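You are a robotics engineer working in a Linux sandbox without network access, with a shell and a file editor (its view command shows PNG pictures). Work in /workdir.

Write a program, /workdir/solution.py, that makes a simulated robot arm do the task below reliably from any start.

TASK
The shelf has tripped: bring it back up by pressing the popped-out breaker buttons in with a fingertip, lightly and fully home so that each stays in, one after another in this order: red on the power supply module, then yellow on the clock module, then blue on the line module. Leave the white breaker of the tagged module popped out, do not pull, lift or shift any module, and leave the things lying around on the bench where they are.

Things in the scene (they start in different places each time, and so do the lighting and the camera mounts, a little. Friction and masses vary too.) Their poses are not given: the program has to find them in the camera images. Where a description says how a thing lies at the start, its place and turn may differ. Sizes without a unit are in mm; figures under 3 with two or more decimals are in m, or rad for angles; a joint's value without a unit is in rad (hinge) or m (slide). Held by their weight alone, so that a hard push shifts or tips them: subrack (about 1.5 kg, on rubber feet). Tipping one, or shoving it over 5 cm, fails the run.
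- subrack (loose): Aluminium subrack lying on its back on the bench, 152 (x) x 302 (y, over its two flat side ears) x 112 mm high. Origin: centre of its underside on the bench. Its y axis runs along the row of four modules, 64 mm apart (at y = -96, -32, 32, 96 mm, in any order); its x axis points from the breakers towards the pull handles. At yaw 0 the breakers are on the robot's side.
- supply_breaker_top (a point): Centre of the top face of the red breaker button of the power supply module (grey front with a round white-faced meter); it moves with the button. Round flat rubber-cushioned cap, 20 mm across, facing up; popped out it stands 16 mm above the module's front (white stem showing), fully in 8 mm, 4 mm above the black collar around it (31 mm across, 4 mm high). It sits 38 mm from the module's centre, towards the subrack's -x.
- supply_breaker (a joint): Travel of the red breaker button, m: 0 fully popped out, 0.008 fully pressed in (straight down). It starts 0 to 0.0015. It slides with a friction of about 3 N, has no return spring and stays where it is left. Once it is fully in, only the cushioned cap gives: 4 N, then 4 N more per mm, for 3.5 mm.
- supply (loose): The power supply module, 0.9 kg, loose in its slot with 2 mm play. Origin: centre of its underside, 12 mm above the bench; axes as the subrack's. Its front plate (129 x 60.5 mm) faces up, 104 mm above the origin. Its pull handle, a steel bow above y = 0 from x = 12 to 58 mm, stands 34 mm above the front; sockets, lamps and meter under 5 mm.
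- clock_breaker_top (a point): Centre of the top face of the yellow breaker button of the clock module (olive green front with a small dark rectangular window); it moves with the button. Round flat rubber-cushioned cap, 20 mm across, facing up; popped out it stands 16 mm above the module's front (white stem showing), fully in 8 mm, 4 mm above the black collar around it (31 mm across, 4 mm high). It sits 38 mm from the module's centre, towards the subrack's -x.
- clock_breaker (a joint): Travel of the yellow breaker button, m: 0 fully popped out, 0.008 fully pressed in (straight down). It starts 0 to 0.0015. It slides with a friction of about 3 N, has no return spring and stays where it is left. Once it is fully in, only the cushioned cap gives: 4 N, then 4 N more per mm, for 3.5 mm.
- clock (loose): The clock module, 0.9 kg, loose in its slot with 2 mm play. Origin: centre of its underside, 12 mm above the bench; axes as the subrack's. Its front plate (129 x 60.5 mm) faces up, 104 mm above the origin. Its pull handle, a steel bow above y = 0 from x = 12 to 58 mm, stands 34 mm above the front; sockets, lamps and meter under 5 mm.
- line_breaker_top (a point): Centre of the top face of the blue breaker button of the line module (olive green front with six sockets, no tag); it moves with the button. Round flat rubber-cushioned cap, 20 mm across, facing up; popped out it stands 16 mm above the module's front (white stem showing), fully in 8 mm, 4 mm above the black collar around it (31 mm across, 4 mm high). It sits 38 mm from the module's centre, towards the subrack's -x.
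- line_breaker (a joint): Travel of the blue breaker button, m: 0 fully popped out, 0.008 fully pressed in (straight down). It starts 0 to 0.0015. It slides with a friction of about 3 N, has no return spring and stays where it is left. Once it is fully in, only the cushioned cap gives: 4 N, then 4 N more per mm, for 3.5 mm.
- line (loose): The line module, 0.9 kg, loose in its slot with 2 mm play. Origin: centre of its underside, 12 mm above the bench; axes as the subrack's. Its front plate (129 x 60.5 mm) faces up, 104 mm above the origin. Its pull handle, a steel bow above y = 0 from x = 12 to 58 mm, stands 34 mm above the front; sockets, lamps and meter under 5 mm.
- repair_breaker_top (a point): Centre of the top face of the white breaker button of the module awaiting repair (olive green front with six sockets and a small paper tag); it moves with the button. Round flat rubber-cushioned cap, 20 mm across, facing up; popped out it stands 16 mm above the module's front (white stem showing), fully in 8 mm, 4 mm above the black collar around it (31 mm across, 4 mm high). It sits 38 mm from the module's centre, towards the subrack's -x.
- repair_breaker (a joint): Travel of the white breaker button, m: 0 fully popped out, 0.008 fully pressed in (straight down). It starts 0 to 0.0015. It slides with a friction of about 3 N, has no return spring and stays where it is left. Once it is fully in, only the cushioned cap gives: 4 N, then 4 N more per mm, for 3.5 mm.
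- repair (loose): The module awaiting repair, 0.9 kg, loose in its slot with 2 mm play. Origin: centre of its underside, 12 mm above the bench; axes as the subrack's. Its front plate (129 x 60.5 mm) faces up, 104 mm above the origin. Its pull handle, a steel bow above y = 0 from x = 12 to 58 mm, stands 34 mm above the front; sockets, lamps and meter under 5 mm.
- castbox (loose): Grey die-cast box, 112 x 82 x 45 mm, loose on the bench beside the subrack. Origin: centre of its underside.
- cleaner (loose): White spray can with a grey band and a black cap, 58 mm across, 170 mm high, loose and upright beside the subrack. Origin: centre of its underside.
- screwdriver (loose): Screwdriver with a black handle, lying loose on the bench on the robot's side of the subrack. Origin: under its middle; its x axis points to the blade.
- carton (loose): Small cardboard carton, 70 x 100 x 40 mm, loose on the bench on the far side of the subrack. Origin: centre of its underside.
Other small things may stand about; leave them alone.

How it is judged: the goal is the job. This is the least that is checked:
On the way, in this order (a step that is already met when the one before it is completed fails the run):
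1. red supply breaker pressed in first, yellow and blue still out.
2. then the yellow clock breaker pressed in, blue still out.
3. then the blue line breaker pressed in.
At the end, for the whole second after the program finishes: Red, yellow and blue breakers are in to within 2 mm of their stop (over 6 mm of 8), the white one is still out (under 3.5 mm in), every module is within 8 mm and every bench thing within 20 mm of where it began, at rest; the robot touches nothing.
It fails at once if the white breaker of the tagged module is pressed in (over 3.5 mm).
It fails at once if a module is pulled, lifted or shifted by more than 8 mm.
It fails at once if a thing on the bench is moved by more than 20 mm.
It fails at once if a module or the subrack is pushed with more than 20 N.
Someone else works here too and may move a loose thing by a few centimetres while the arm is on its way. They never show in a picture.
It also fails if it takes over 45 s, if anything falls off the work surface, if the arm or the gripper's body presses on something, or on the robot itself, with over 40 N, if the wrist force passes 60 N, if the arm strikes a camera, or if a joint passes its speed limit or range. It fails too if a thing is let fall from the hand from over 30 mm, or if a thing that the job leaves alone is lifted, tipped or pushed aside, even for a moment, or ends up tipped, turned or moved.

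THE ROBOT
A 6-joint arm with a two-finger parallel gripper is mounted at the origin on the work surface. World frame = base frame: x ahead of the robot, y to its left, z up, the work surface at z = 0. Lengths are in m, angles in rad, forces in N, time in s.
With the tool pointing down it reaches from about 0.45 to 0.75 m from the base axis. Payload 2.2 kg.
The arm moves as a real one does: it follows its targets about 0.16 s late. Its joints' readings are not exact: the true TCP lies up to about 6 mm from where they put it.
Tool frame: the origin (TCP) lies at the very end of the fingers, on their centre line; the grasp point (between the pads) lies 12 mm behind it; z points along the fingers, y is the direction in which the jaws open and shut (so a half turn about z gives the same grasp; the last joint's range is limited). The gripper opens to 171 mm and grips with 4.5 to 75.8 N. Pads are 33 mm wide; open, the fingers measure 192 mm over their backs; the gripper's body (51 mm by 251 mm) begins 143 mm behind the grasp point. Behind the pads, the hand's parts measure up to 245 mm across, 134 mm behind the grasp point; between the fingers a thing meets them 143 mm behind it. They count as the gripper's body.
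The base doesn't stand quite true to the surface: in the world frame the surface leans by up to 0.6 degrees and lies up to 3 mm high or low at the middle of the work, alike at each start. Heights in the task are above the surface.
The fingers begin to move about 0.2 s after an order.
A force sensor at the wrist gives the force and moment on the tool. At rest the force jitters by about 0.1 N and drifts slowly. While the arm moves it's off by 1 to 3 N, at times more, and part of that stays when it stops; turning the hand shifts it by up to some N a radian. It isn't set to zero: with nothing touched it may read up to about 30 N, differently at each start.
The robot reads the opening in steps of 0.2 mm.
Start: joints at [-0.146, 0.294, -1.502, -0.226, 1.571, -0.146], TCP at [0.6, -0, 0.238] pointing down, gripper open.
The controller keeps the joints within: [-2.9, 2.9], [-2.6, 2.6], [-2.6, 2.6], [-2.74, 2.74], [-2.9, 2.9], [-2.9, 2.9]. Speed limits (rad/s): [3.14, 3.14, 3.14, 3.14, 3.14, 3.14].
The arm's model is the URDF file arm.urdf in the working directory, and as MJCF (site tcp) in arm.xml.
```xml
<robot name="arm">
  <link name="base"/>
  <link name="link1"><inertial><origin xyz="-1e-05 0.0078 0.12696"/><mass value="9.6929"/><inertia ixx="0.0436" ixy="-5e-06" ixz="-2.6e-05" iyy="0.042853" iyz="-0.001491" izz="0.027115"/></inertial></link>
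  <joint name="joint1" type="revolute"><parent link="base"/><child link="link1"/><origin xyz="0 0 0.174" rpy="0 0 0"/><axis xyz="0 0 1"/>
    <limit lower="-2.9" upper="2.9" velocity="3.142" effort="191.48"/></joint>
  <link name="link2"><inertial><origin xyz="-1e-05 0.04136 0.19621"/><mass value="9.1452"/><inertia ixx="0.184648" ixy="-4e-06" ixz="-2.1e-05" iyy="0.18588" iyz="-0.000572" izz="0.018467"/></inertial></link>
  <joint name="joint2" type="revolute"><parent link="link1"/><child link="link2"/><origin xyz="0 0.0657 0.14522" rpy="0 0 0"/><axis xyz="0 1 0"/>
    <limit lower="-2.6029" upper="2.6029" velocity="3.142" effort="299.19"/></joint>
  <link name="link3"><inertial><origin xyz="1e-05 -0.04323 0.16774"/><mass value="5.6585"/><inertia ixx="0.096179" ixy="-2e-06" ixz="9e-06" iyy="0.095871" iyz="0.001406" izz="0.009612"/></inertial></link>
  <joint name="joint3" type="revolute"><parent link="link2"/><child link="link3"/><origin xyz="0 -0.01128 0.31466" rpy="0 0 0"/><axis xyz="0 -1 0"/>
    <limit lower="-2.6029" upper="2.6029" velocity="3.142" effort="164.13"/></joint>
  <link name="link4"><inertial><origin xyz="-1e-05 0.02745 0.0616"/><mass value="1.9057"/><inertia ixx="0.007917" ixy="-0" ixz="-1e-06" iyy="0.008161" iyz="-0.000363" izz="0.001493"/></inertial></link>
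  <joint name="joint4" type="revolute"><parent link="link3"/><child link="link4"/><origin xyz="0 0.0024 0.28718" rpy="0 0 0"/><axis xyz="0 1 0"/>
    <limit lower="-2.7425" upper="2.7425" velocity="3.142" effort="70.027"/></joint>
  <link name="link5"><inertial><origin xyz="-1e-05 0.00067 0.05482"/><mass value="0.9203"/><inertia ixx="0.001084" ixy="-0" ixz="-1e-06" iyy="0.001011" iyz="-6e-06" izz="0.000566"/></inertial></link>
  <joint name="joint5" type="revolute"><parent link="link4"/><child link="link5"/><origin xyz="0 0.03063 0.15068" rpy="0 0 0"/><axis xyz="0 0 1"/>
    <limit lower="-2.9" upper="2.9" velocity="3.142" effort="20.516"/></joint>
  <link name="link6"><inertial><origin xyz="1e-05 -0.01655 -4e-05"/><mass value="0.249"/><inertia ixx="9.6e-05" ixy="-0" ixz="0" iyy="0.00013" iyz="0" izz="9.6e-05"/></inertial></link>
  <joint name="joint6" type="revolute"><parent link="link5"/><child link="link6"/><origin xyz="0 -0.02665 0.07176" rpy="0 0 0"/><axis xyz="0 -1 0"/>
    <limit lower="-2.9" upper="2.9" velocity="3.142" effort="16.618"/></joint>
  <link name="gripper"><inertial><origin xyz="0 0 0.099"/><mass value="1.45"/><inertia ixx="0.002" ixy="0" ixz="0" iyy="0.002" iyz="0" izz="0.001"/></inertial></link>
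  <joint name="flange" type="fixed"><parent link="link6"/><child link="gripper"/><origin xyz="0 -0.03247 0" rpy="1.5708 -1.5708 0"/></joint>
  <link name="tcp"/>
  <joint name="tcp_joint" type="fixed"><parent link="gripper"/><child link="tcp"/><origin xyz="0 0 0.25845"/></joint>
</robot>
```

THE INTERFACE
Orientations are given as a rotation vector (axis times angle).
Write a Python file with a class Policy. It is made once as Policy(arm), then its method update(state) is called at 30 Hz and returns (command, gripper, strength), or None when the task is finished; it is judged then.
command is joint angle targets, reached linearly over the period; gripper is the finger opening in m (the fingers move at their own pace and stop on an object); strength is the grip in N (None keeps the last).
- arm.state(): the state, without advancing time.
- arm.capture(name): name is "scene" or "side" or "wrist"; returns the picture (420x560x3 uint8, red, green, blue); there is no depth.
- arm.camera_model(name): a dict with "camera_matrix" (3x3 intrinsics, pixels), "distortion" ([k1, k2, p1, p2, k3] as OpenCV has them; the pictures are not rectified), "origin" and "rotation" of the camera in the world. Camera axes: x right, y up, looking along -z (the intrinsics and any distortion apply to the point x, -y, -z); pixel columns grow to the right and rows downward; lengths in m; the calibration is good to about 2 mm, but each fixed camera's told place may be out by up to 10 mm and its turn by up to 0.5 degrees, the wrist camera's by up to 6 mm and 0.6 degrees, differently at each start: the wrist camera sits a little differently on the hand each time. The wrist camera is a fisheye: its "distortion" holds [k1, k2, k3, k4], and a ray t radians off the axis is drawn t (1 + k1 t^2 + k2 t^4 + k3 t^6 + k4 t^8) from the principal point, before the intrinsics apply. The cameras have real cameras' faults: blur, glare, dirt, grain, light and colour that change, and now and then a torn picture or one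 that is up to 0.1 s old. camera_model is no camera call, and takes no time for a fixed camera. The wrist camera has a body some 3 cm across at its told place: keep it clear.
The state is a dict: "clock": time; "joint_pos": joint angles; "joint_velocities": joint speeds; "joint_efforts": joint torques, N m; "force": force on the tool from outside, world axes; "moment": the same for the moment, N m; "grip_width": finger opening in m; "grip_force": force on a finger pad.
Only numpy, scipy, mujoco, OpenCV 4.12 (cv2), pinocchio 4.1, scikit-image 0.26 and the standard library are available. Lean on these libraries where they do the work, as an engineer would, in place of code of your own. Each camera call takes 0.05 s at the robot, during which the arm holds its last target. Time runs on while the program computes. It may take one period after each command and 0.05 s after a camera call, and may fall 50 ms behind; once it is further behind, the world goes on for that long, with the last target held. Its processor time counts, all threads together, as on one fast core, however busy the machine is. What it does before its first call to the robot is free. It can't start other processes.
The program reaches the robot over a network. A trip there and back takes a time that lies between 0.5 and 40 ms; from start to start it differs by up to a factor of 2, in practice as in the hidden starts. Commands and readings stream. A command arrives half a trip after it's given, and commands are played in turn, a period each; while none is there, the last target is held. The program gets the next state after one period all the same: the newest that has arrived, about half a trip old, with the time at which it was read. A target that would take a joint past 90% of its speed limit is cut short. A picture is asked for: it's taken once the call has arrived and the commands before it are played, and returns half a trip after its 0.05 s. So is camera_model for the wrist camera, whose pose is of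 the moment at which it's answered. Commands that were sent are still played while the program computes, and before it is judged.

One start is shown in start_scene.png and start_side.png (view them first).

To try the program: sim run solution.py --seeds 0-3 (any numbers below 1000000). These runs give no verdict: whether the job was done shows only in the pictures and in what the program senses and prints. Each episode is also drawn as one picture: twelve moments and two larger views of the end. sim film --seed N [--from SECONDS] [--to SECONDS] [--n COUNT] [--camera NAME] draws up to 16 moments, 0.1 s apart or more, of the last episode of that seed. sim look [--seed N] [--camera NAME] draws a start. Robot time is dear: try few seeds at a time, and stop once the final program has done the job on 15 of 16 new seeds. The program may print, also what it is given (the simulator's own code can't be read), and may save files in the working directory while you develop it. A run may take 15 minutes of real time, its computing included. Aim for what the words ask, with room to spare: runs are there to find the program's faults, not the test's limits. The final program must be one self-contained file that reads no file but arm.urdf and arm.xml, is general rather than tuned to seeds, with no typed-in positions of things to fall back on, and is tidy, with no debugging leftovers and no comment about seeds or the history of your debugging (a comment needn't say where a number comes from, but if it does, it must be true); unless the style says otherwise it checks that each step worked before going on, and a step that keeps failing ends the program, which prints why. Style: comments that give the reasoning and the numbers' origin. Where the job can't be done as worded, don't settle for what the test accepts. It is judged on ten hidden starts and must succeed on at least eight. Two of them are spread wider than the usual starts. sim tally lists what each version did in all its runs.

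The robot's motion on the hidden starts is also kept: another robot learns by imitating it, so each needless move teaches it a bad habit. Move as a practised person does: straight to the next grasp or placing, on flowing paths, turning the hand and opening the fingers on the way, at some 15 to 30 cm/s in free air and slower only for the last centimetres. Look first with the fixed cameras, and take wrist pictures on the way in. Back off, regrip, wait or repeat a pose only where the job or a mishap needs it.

View /workdir/start_scene.png

View /workdir/start_side.png

```bash
cd /workdir; ls -la; cat arm.xml; sim --help; sim run --help; sim look --help; nproc
```

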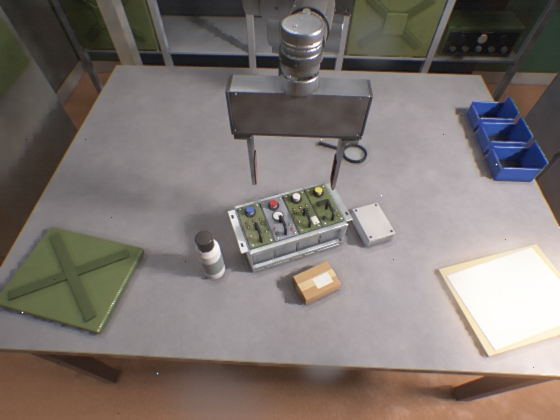

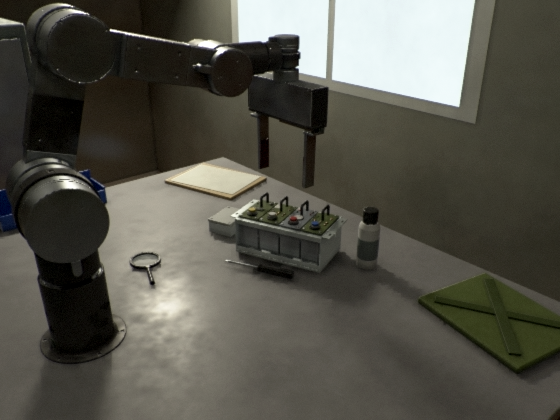

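```text
total 584
drwxr-xr-x  3 agent agent   4096 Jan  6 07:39 .
drwxr-xr-x 23 root  root    4096 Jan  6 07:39 ..
-rw-r--r--  1 agent agent   3069 Jan  1  1970 arm.urdf
-rw-r--r--  1 agent agent   2104 Jan  1  1970 arm.xml
drwxr-xr-x  2 agent agent   4096 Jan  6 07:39 pics
-rw-r--r--  1 agent agent 265400 Jan  1  1970 start_scene.png
-rw-r--r--  1 agent agent 308816 Jan  1  1970 start_side.png
<mujoco model="arm">
  <compiler angle="radian" eulerseq="XYZ"/>
  <worldbody>
    <body name="link1" pos="0 0 0.174" euler="0 0 0">
      <joint name="joint1" axis="0 0 1" range="-2.9 2.9" armature="3.21"/>
      <inertial pos="-1e-05 0.0078 0.12696" mass="9.6929" fullinertia="0.0436 0.042853 0.027115 -5e-06 -2.6e-05 -0.001491"/>
      <body name="link2" pos="0 0.0657 0.14522" euler="0 0 0">
        <joint name="joint2" axis="0 1 0" range="-2.6029 2.6029" armature="8.23"/>
        <inertial pos="-1e-05 0.04136 0.19621" mass="9.1452" fullinertia="0.184648 0.18588 0.018467 -4e-06 -2.1e-05 -0.000572"/>
        <body name="link3" pos="0 -0.01128 0.31466" euler="0 0 0">
          <joint name="joint3" axis="0 -1 0" range="-2.6029 2.6029" armature="2.84"/>
          <inertial pos="1e-05 -0.04323 0.16774" mass="5.6585" fullinertia="0.096179 0.095871 0.009612 -2e-06 9e-06 0.001406"/>
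          <body name="link4" pos="0 0.0024 0.28718" euler="0 0 0">
            <joint name="joint4" axis="0 1 0" range="-2.7425 2.7425" armature="0.636"/>
            <inertial pos="-1e-05 0.02745 0.0616" mass="1.9057" fullinertia="0.007917 0.008161 0.001493 -0 -1e-06 -0.000363"/>
            <body name="link5" pos="0 0.03063 0.15068" euler="0 0 0">
              <joint name="joint5" axis="0 0 1" range="-2.9 2.9" armature="0.142"/>
              <inertial pos="-1e-05 0.00067 0.05482" mass="0.9203" fullinertia="0.001084 0.001011 0.000566 -0 -1e-06 -6e-06"/>
              <body name="link6" pos="0 -0.02665 0.07176" euler="0 0 0">
                <joint name="joint6" axis="0 -1 0" range="-2.9 2.9" armature="0.0983"/>
                <inertial pos="1e-05 -0.01655 -4e-05" mass="0.249" fullinertia="9.6e-05 0.00013 9.6e-05 -0 0 0"/>
                <body name="gripper" pos="0 -0.03247 0" euler="1.5708 -1.5708 0">
                  <inertial pos="0 0 0.099" mass="1.45" diaginertia="0.002 0.002 0.001"/>
                  <site name="tcp" pos="0 0 0.25845"/>
                </body>
              </body>
            </body>
          </body>
        </body>
      </body>
    </body>
  </worldbody>
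</mujoco>usage: sim [-h] {run,look,film,tally} ...

positional arguments:
  {run,look,film,tally}

options:
  -h, --help            show this help message and exit
usage: sim run [-h] [--seeds SEEDS] [--film] program

positional arguments:
  program

options:
  -h, --help     show this help message and exit
  --seeds SEEDS
  --film
usage: sim look [-h] [--seed SEED] [--camera CAMERA]

options:
  -h, --help       show this help message and exit
  --seed SEED
  --camera CAMERA
4
```

```bash
cd /workdir; sim look --seed 1 --camera wrist; sim look --seed 2; sim look --seed 3 --camera scene; ls -la pics; sim tally; python -c "import sys;print(sys.version)"
```

```text
picture: /workdir/pics/look_1.png
picture: /workdir/pics/look_2.png
picture: /workdir/pics/look_3.png
total 784
drwxr-xr-x 2 agent agent   4096 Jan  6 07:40 .
drwxr-xr-x 3 agent agent   4096 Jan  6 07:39 ..
-rw-r--r-- 1 agent agent 306763 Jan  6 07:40 look_1.png
-rw-r--r-- 1 agent agent 244003 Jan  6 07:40 look_2.png
-rw-r--r-- 1 agent agent 241458 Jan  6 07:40 look_3.png
no runs yet
3.13.15 (main, Aug  5 2026, 12:25:43) [GCC 15.3.0]
```

View /workdir/pics/look_1.png

View /workdir/pics/look_2.png

View /workdir/pics/look_3.png

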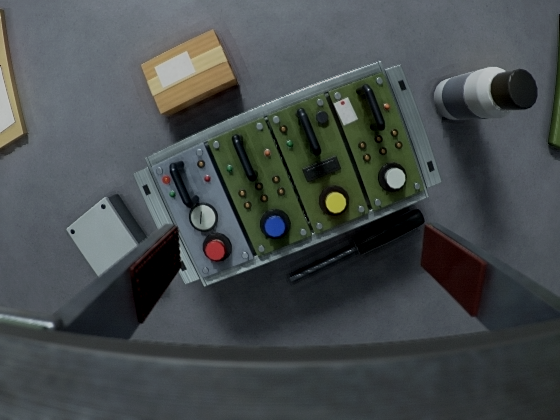

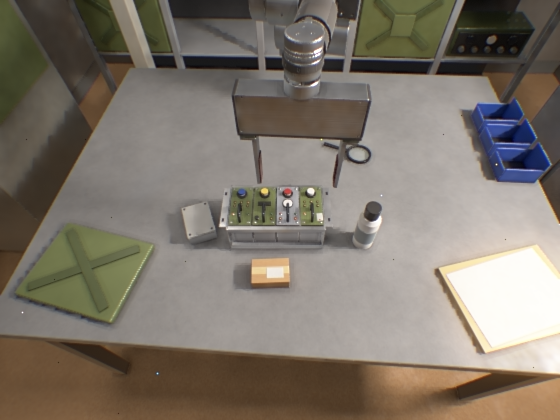

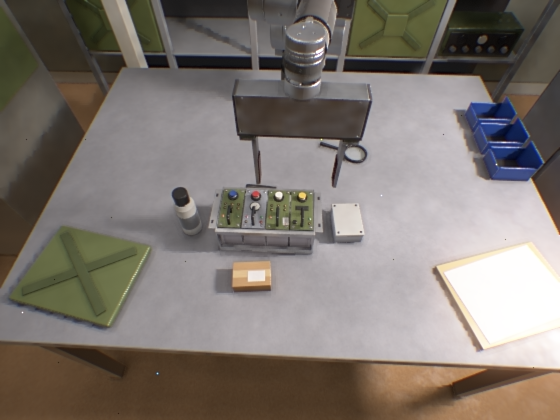

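```bash
cd /workdir; mkdir -p dev data; cat > dev/probe.py <<'E'
import numpy as np, pickle, time, os, cv2
class Policy:
    def __init__(s, arm):
        s.arm=arm; s.n=0; s.rec=[]; s.st=[]
    def shot(s,names):
        for c in names:
            t0=s.arm.state()['clock']
            im=s.arm.capture(c); m=s.arm.camera_model(c)
            s.rec.append((c,im,m,s.arm.state()))
            print(c,t0,s.arm.state()['clock'])
    def update(s, st):
        s.st.append(st)
        if s.n==0:
            s.q=np.array(st['joint_pos']); s.shot(['scene','side','wrist']); print(st)
            for r in s.rec: print(r[0],r[2])
        s.n+=1
        if s.n%10==0: print(round(st['clock'],2),st['grip_width'],st['grip_force'],np.round(st['force'],2))
        if s.n==75:
            s.shot(['scene','side','wrist'])
            k=len([f for f in os.listdir('/workdir/data') if f.startswith('p')])
            pickle.dump((s.rec,s.st),open(f'/workdir/data/p{k}.pkl','wb'))
            return None
        return s.q,0.0,20.
E
sim run dev/probe.py --seeds 0-1; ls data pics
```

```text
seed 0: ran (4.15 s)
  peaks (forces smoothed over 0.04 s; joint_speed as a share of its limit): {'wrist_N': 0.9, 'joint_speed': 0.01}
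  printed:
    scene 0.0 0.0583
    side 0.0583 0.125
    wrist 0.125 0.1917
    {'clock': 0.0, 'joint_pos': array([-0.14631766,  0.29433489, -1.51248276, -0.22035338,  1.57092965,
           -0.14631469]), 'joint_velocities': array([-0.00233749, -0.00033326, -0.0004468 ,  0.00031043, -0.00235411,
           -0.00016411]), 'joint_efforts': array([-2.66204828e-01, -4.58286469e+01,  2.80229891e+01, -6.34512067e+00,
           -6.21260073e-02,  1.34594917e-02]), 'force': array([  6.65190754,  13.02354944, -21.82966399]), 'moment': array([ 0.24232314, -0.17448311, -0.02872499]), 'grip_force': 0.0, 'grip_width': 0.171508}
    scene {'camera_matrix': array([[341.34625,   0.     , 278.51125],
           [  0.     , 340.92625, 211.2325 ],
           [  0.     ,   0.     ,   1.     ]]), 'distortion': array([-5.351e-02,  6.217e-02,  3.000e-05,  8.800e-04, -2.040e-02]), 'origin': array([ 1.12119649, -0.00939258,  0.88030631]), 'rotation': array([0.48079061, 0.48789599, 1.57645277])}
    side {'camera_matrix': array([[537.71666667,   0.        , 285.21666667],
           [  0.        , 537.71666667, 222.56666667],
           [  0.        ,   0.        ,   1.        ]]), 'distortion': array([-0.0057,  0.    ,  0.    ,  0.    ,  0.    ]), 'origin': array([-0.31713485, -1.04130786,  0.72359917]), 'rotation': array([ 1.08068812, -0.41523107, -0.65766694])}
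    wrist {'camera_matrix': array([[366.8875,   0.    , 279.5   ],
           [  0.    , 366.625 , 209.5   ],
           [  0.    ,   0.    ,   1.    ]]), 'distortion': array([-0.012,  0.   ,  0.   ,  0.   ]), 'origin': array([0.67222595, 0.02098905, 0.47036574]), 'rotation': array([-0.17395582,  0.17869191, -1.56406329])}
    0.49 0.164512 0.0 [  6.84  13.16 -21.58]
    0.82 0.12296 0.0 [  6.42  13.12 -21.96]
    1.16 0.08056 0.0 [  6.63  12.97 -22.  ]
    1.49 0.038372 0.0 [  6.64  13.07 -21.95]
    1.82 0.00106 0.0 [  6.73  13.12 -21.74]
    2.16 0.000424 0.0 [  6.56  13.28 -21.88]
    2.49 0.000424 0.0 [  6.71  12.99 -22.02]
    scene 2.6583 2.7167
    side 2.7167 2.7833
    wrist 2.7833 2.85
seed 1: ran (4.15 s)
  peaks (forces smoothed over 0.04 s; joint_speed as a share of its limit): {'wrist_N': 0.9, 'joint_speed': 0.01}
  printed:
    scene 0.0 0.0583
    side 0.0583 0.125
    wrist 0.125 0.1917
    {'clock': 0.0, 'joint_pos': array([-0.14631057,  0.29434139, -1.51249265, -0.22036044,  1.57093166,
           -0.14629593]), 'joint_velocities': array([-2.94669651e-03,  9.61930128e-05, -3.16863738e-04,  6.40420306e-04,
           -6.58870236e-04,  6.04570532e-04]), 'joint_efforts': array([-2.58909224e-01, -4.58727634e+01,  2.80396402e+01, -6.34012443e+00,
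           -2.49492324e-02,  3.13317265e-02]), 'force': array([  2.00533671, -12.2456232 ,  -5.62448443]), 'moment': array([-0.02211815,  0.0885657 , -0.17936088]), 'grip_force': 0.0, 'grip_width': 0.171508}
    scene {'camera_matrix': array([[341.34625,   0.     , 278.51125],
           [  0.     , 340.92625, 211.2325 ],
           [  0.     ,   0.     ,   1.     ]]), 'distortion': array([-5.351e-02,  6.217e-02,  3.000e-05,  8.800e-04, -2.040e-02]), 'origin': array([ 1.12542632, -0.02943424,  0.83797337]), 'rotation': array([0.50393229, 0.48575792, 1.52138942])}
    side {'camera_matrix': array([[537.71666667,   0.        , 285.21666667],
           [  0.        , 537.71666667, 222.56666667],
           [  0.        ,   0.        ,   1.        ]]), 'distortion': array([-0.0057,  0.    ,  0.    ,  0.    ,  0.    ]), 'origin': array([-0.31735267, -1.02746673,  0.73856697]), 'rotation': array([ 1.07848734, -0.39554987, -0.69153999])}
    wrist {'camera_matrix': array([[366.8875,   0.    , 279.5   ],
           [  0.    , 366.625 , 209.5   ],
           [  0.    ,   0.    ,   1.    ]]), 'distortion': array([-0.012,  0.   ,  0.   ,  0.   ]), 'origin': array([0.67222536, 0.02098518, 0.47036813]), 'rotation': array([-0.17395375,  0.1786916 , -1.56406167])}
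    0.49 0.164512 0.0 [  2.15 -12.29  -5.19]
    0.82 0.12296 0.0 [  1.87 -12.24  -5.73]
    1.16 0.08056 0.0 [  1.68 -12.11  -5.62]
    1.49 0.038372 0.0 [  1.94 -11.91  -5.54]
    1.82 0.00106 0.0 [  1.82 -12.04  -5.66]
    2.16 0.000424 0.0 [  1.91 -12.3   -5.61]
    2.49 0.000424 0.0 [  1.88 -11.96  -5.54]
    scene 2.6583 2.725
    side 2.725 2.7833
    wrist 2.7833 2.85
seed 0 drawn, picture: /workdir/pics/film_2_0.png
seed 1 drawn, picture: /workdir/pics/film_2_1.png
2 run
data:
p0.pkl
p1.pkl

pics:
film_2_0.png
film_2_1.png
look_1.png
look_2.png
look_3.png
```

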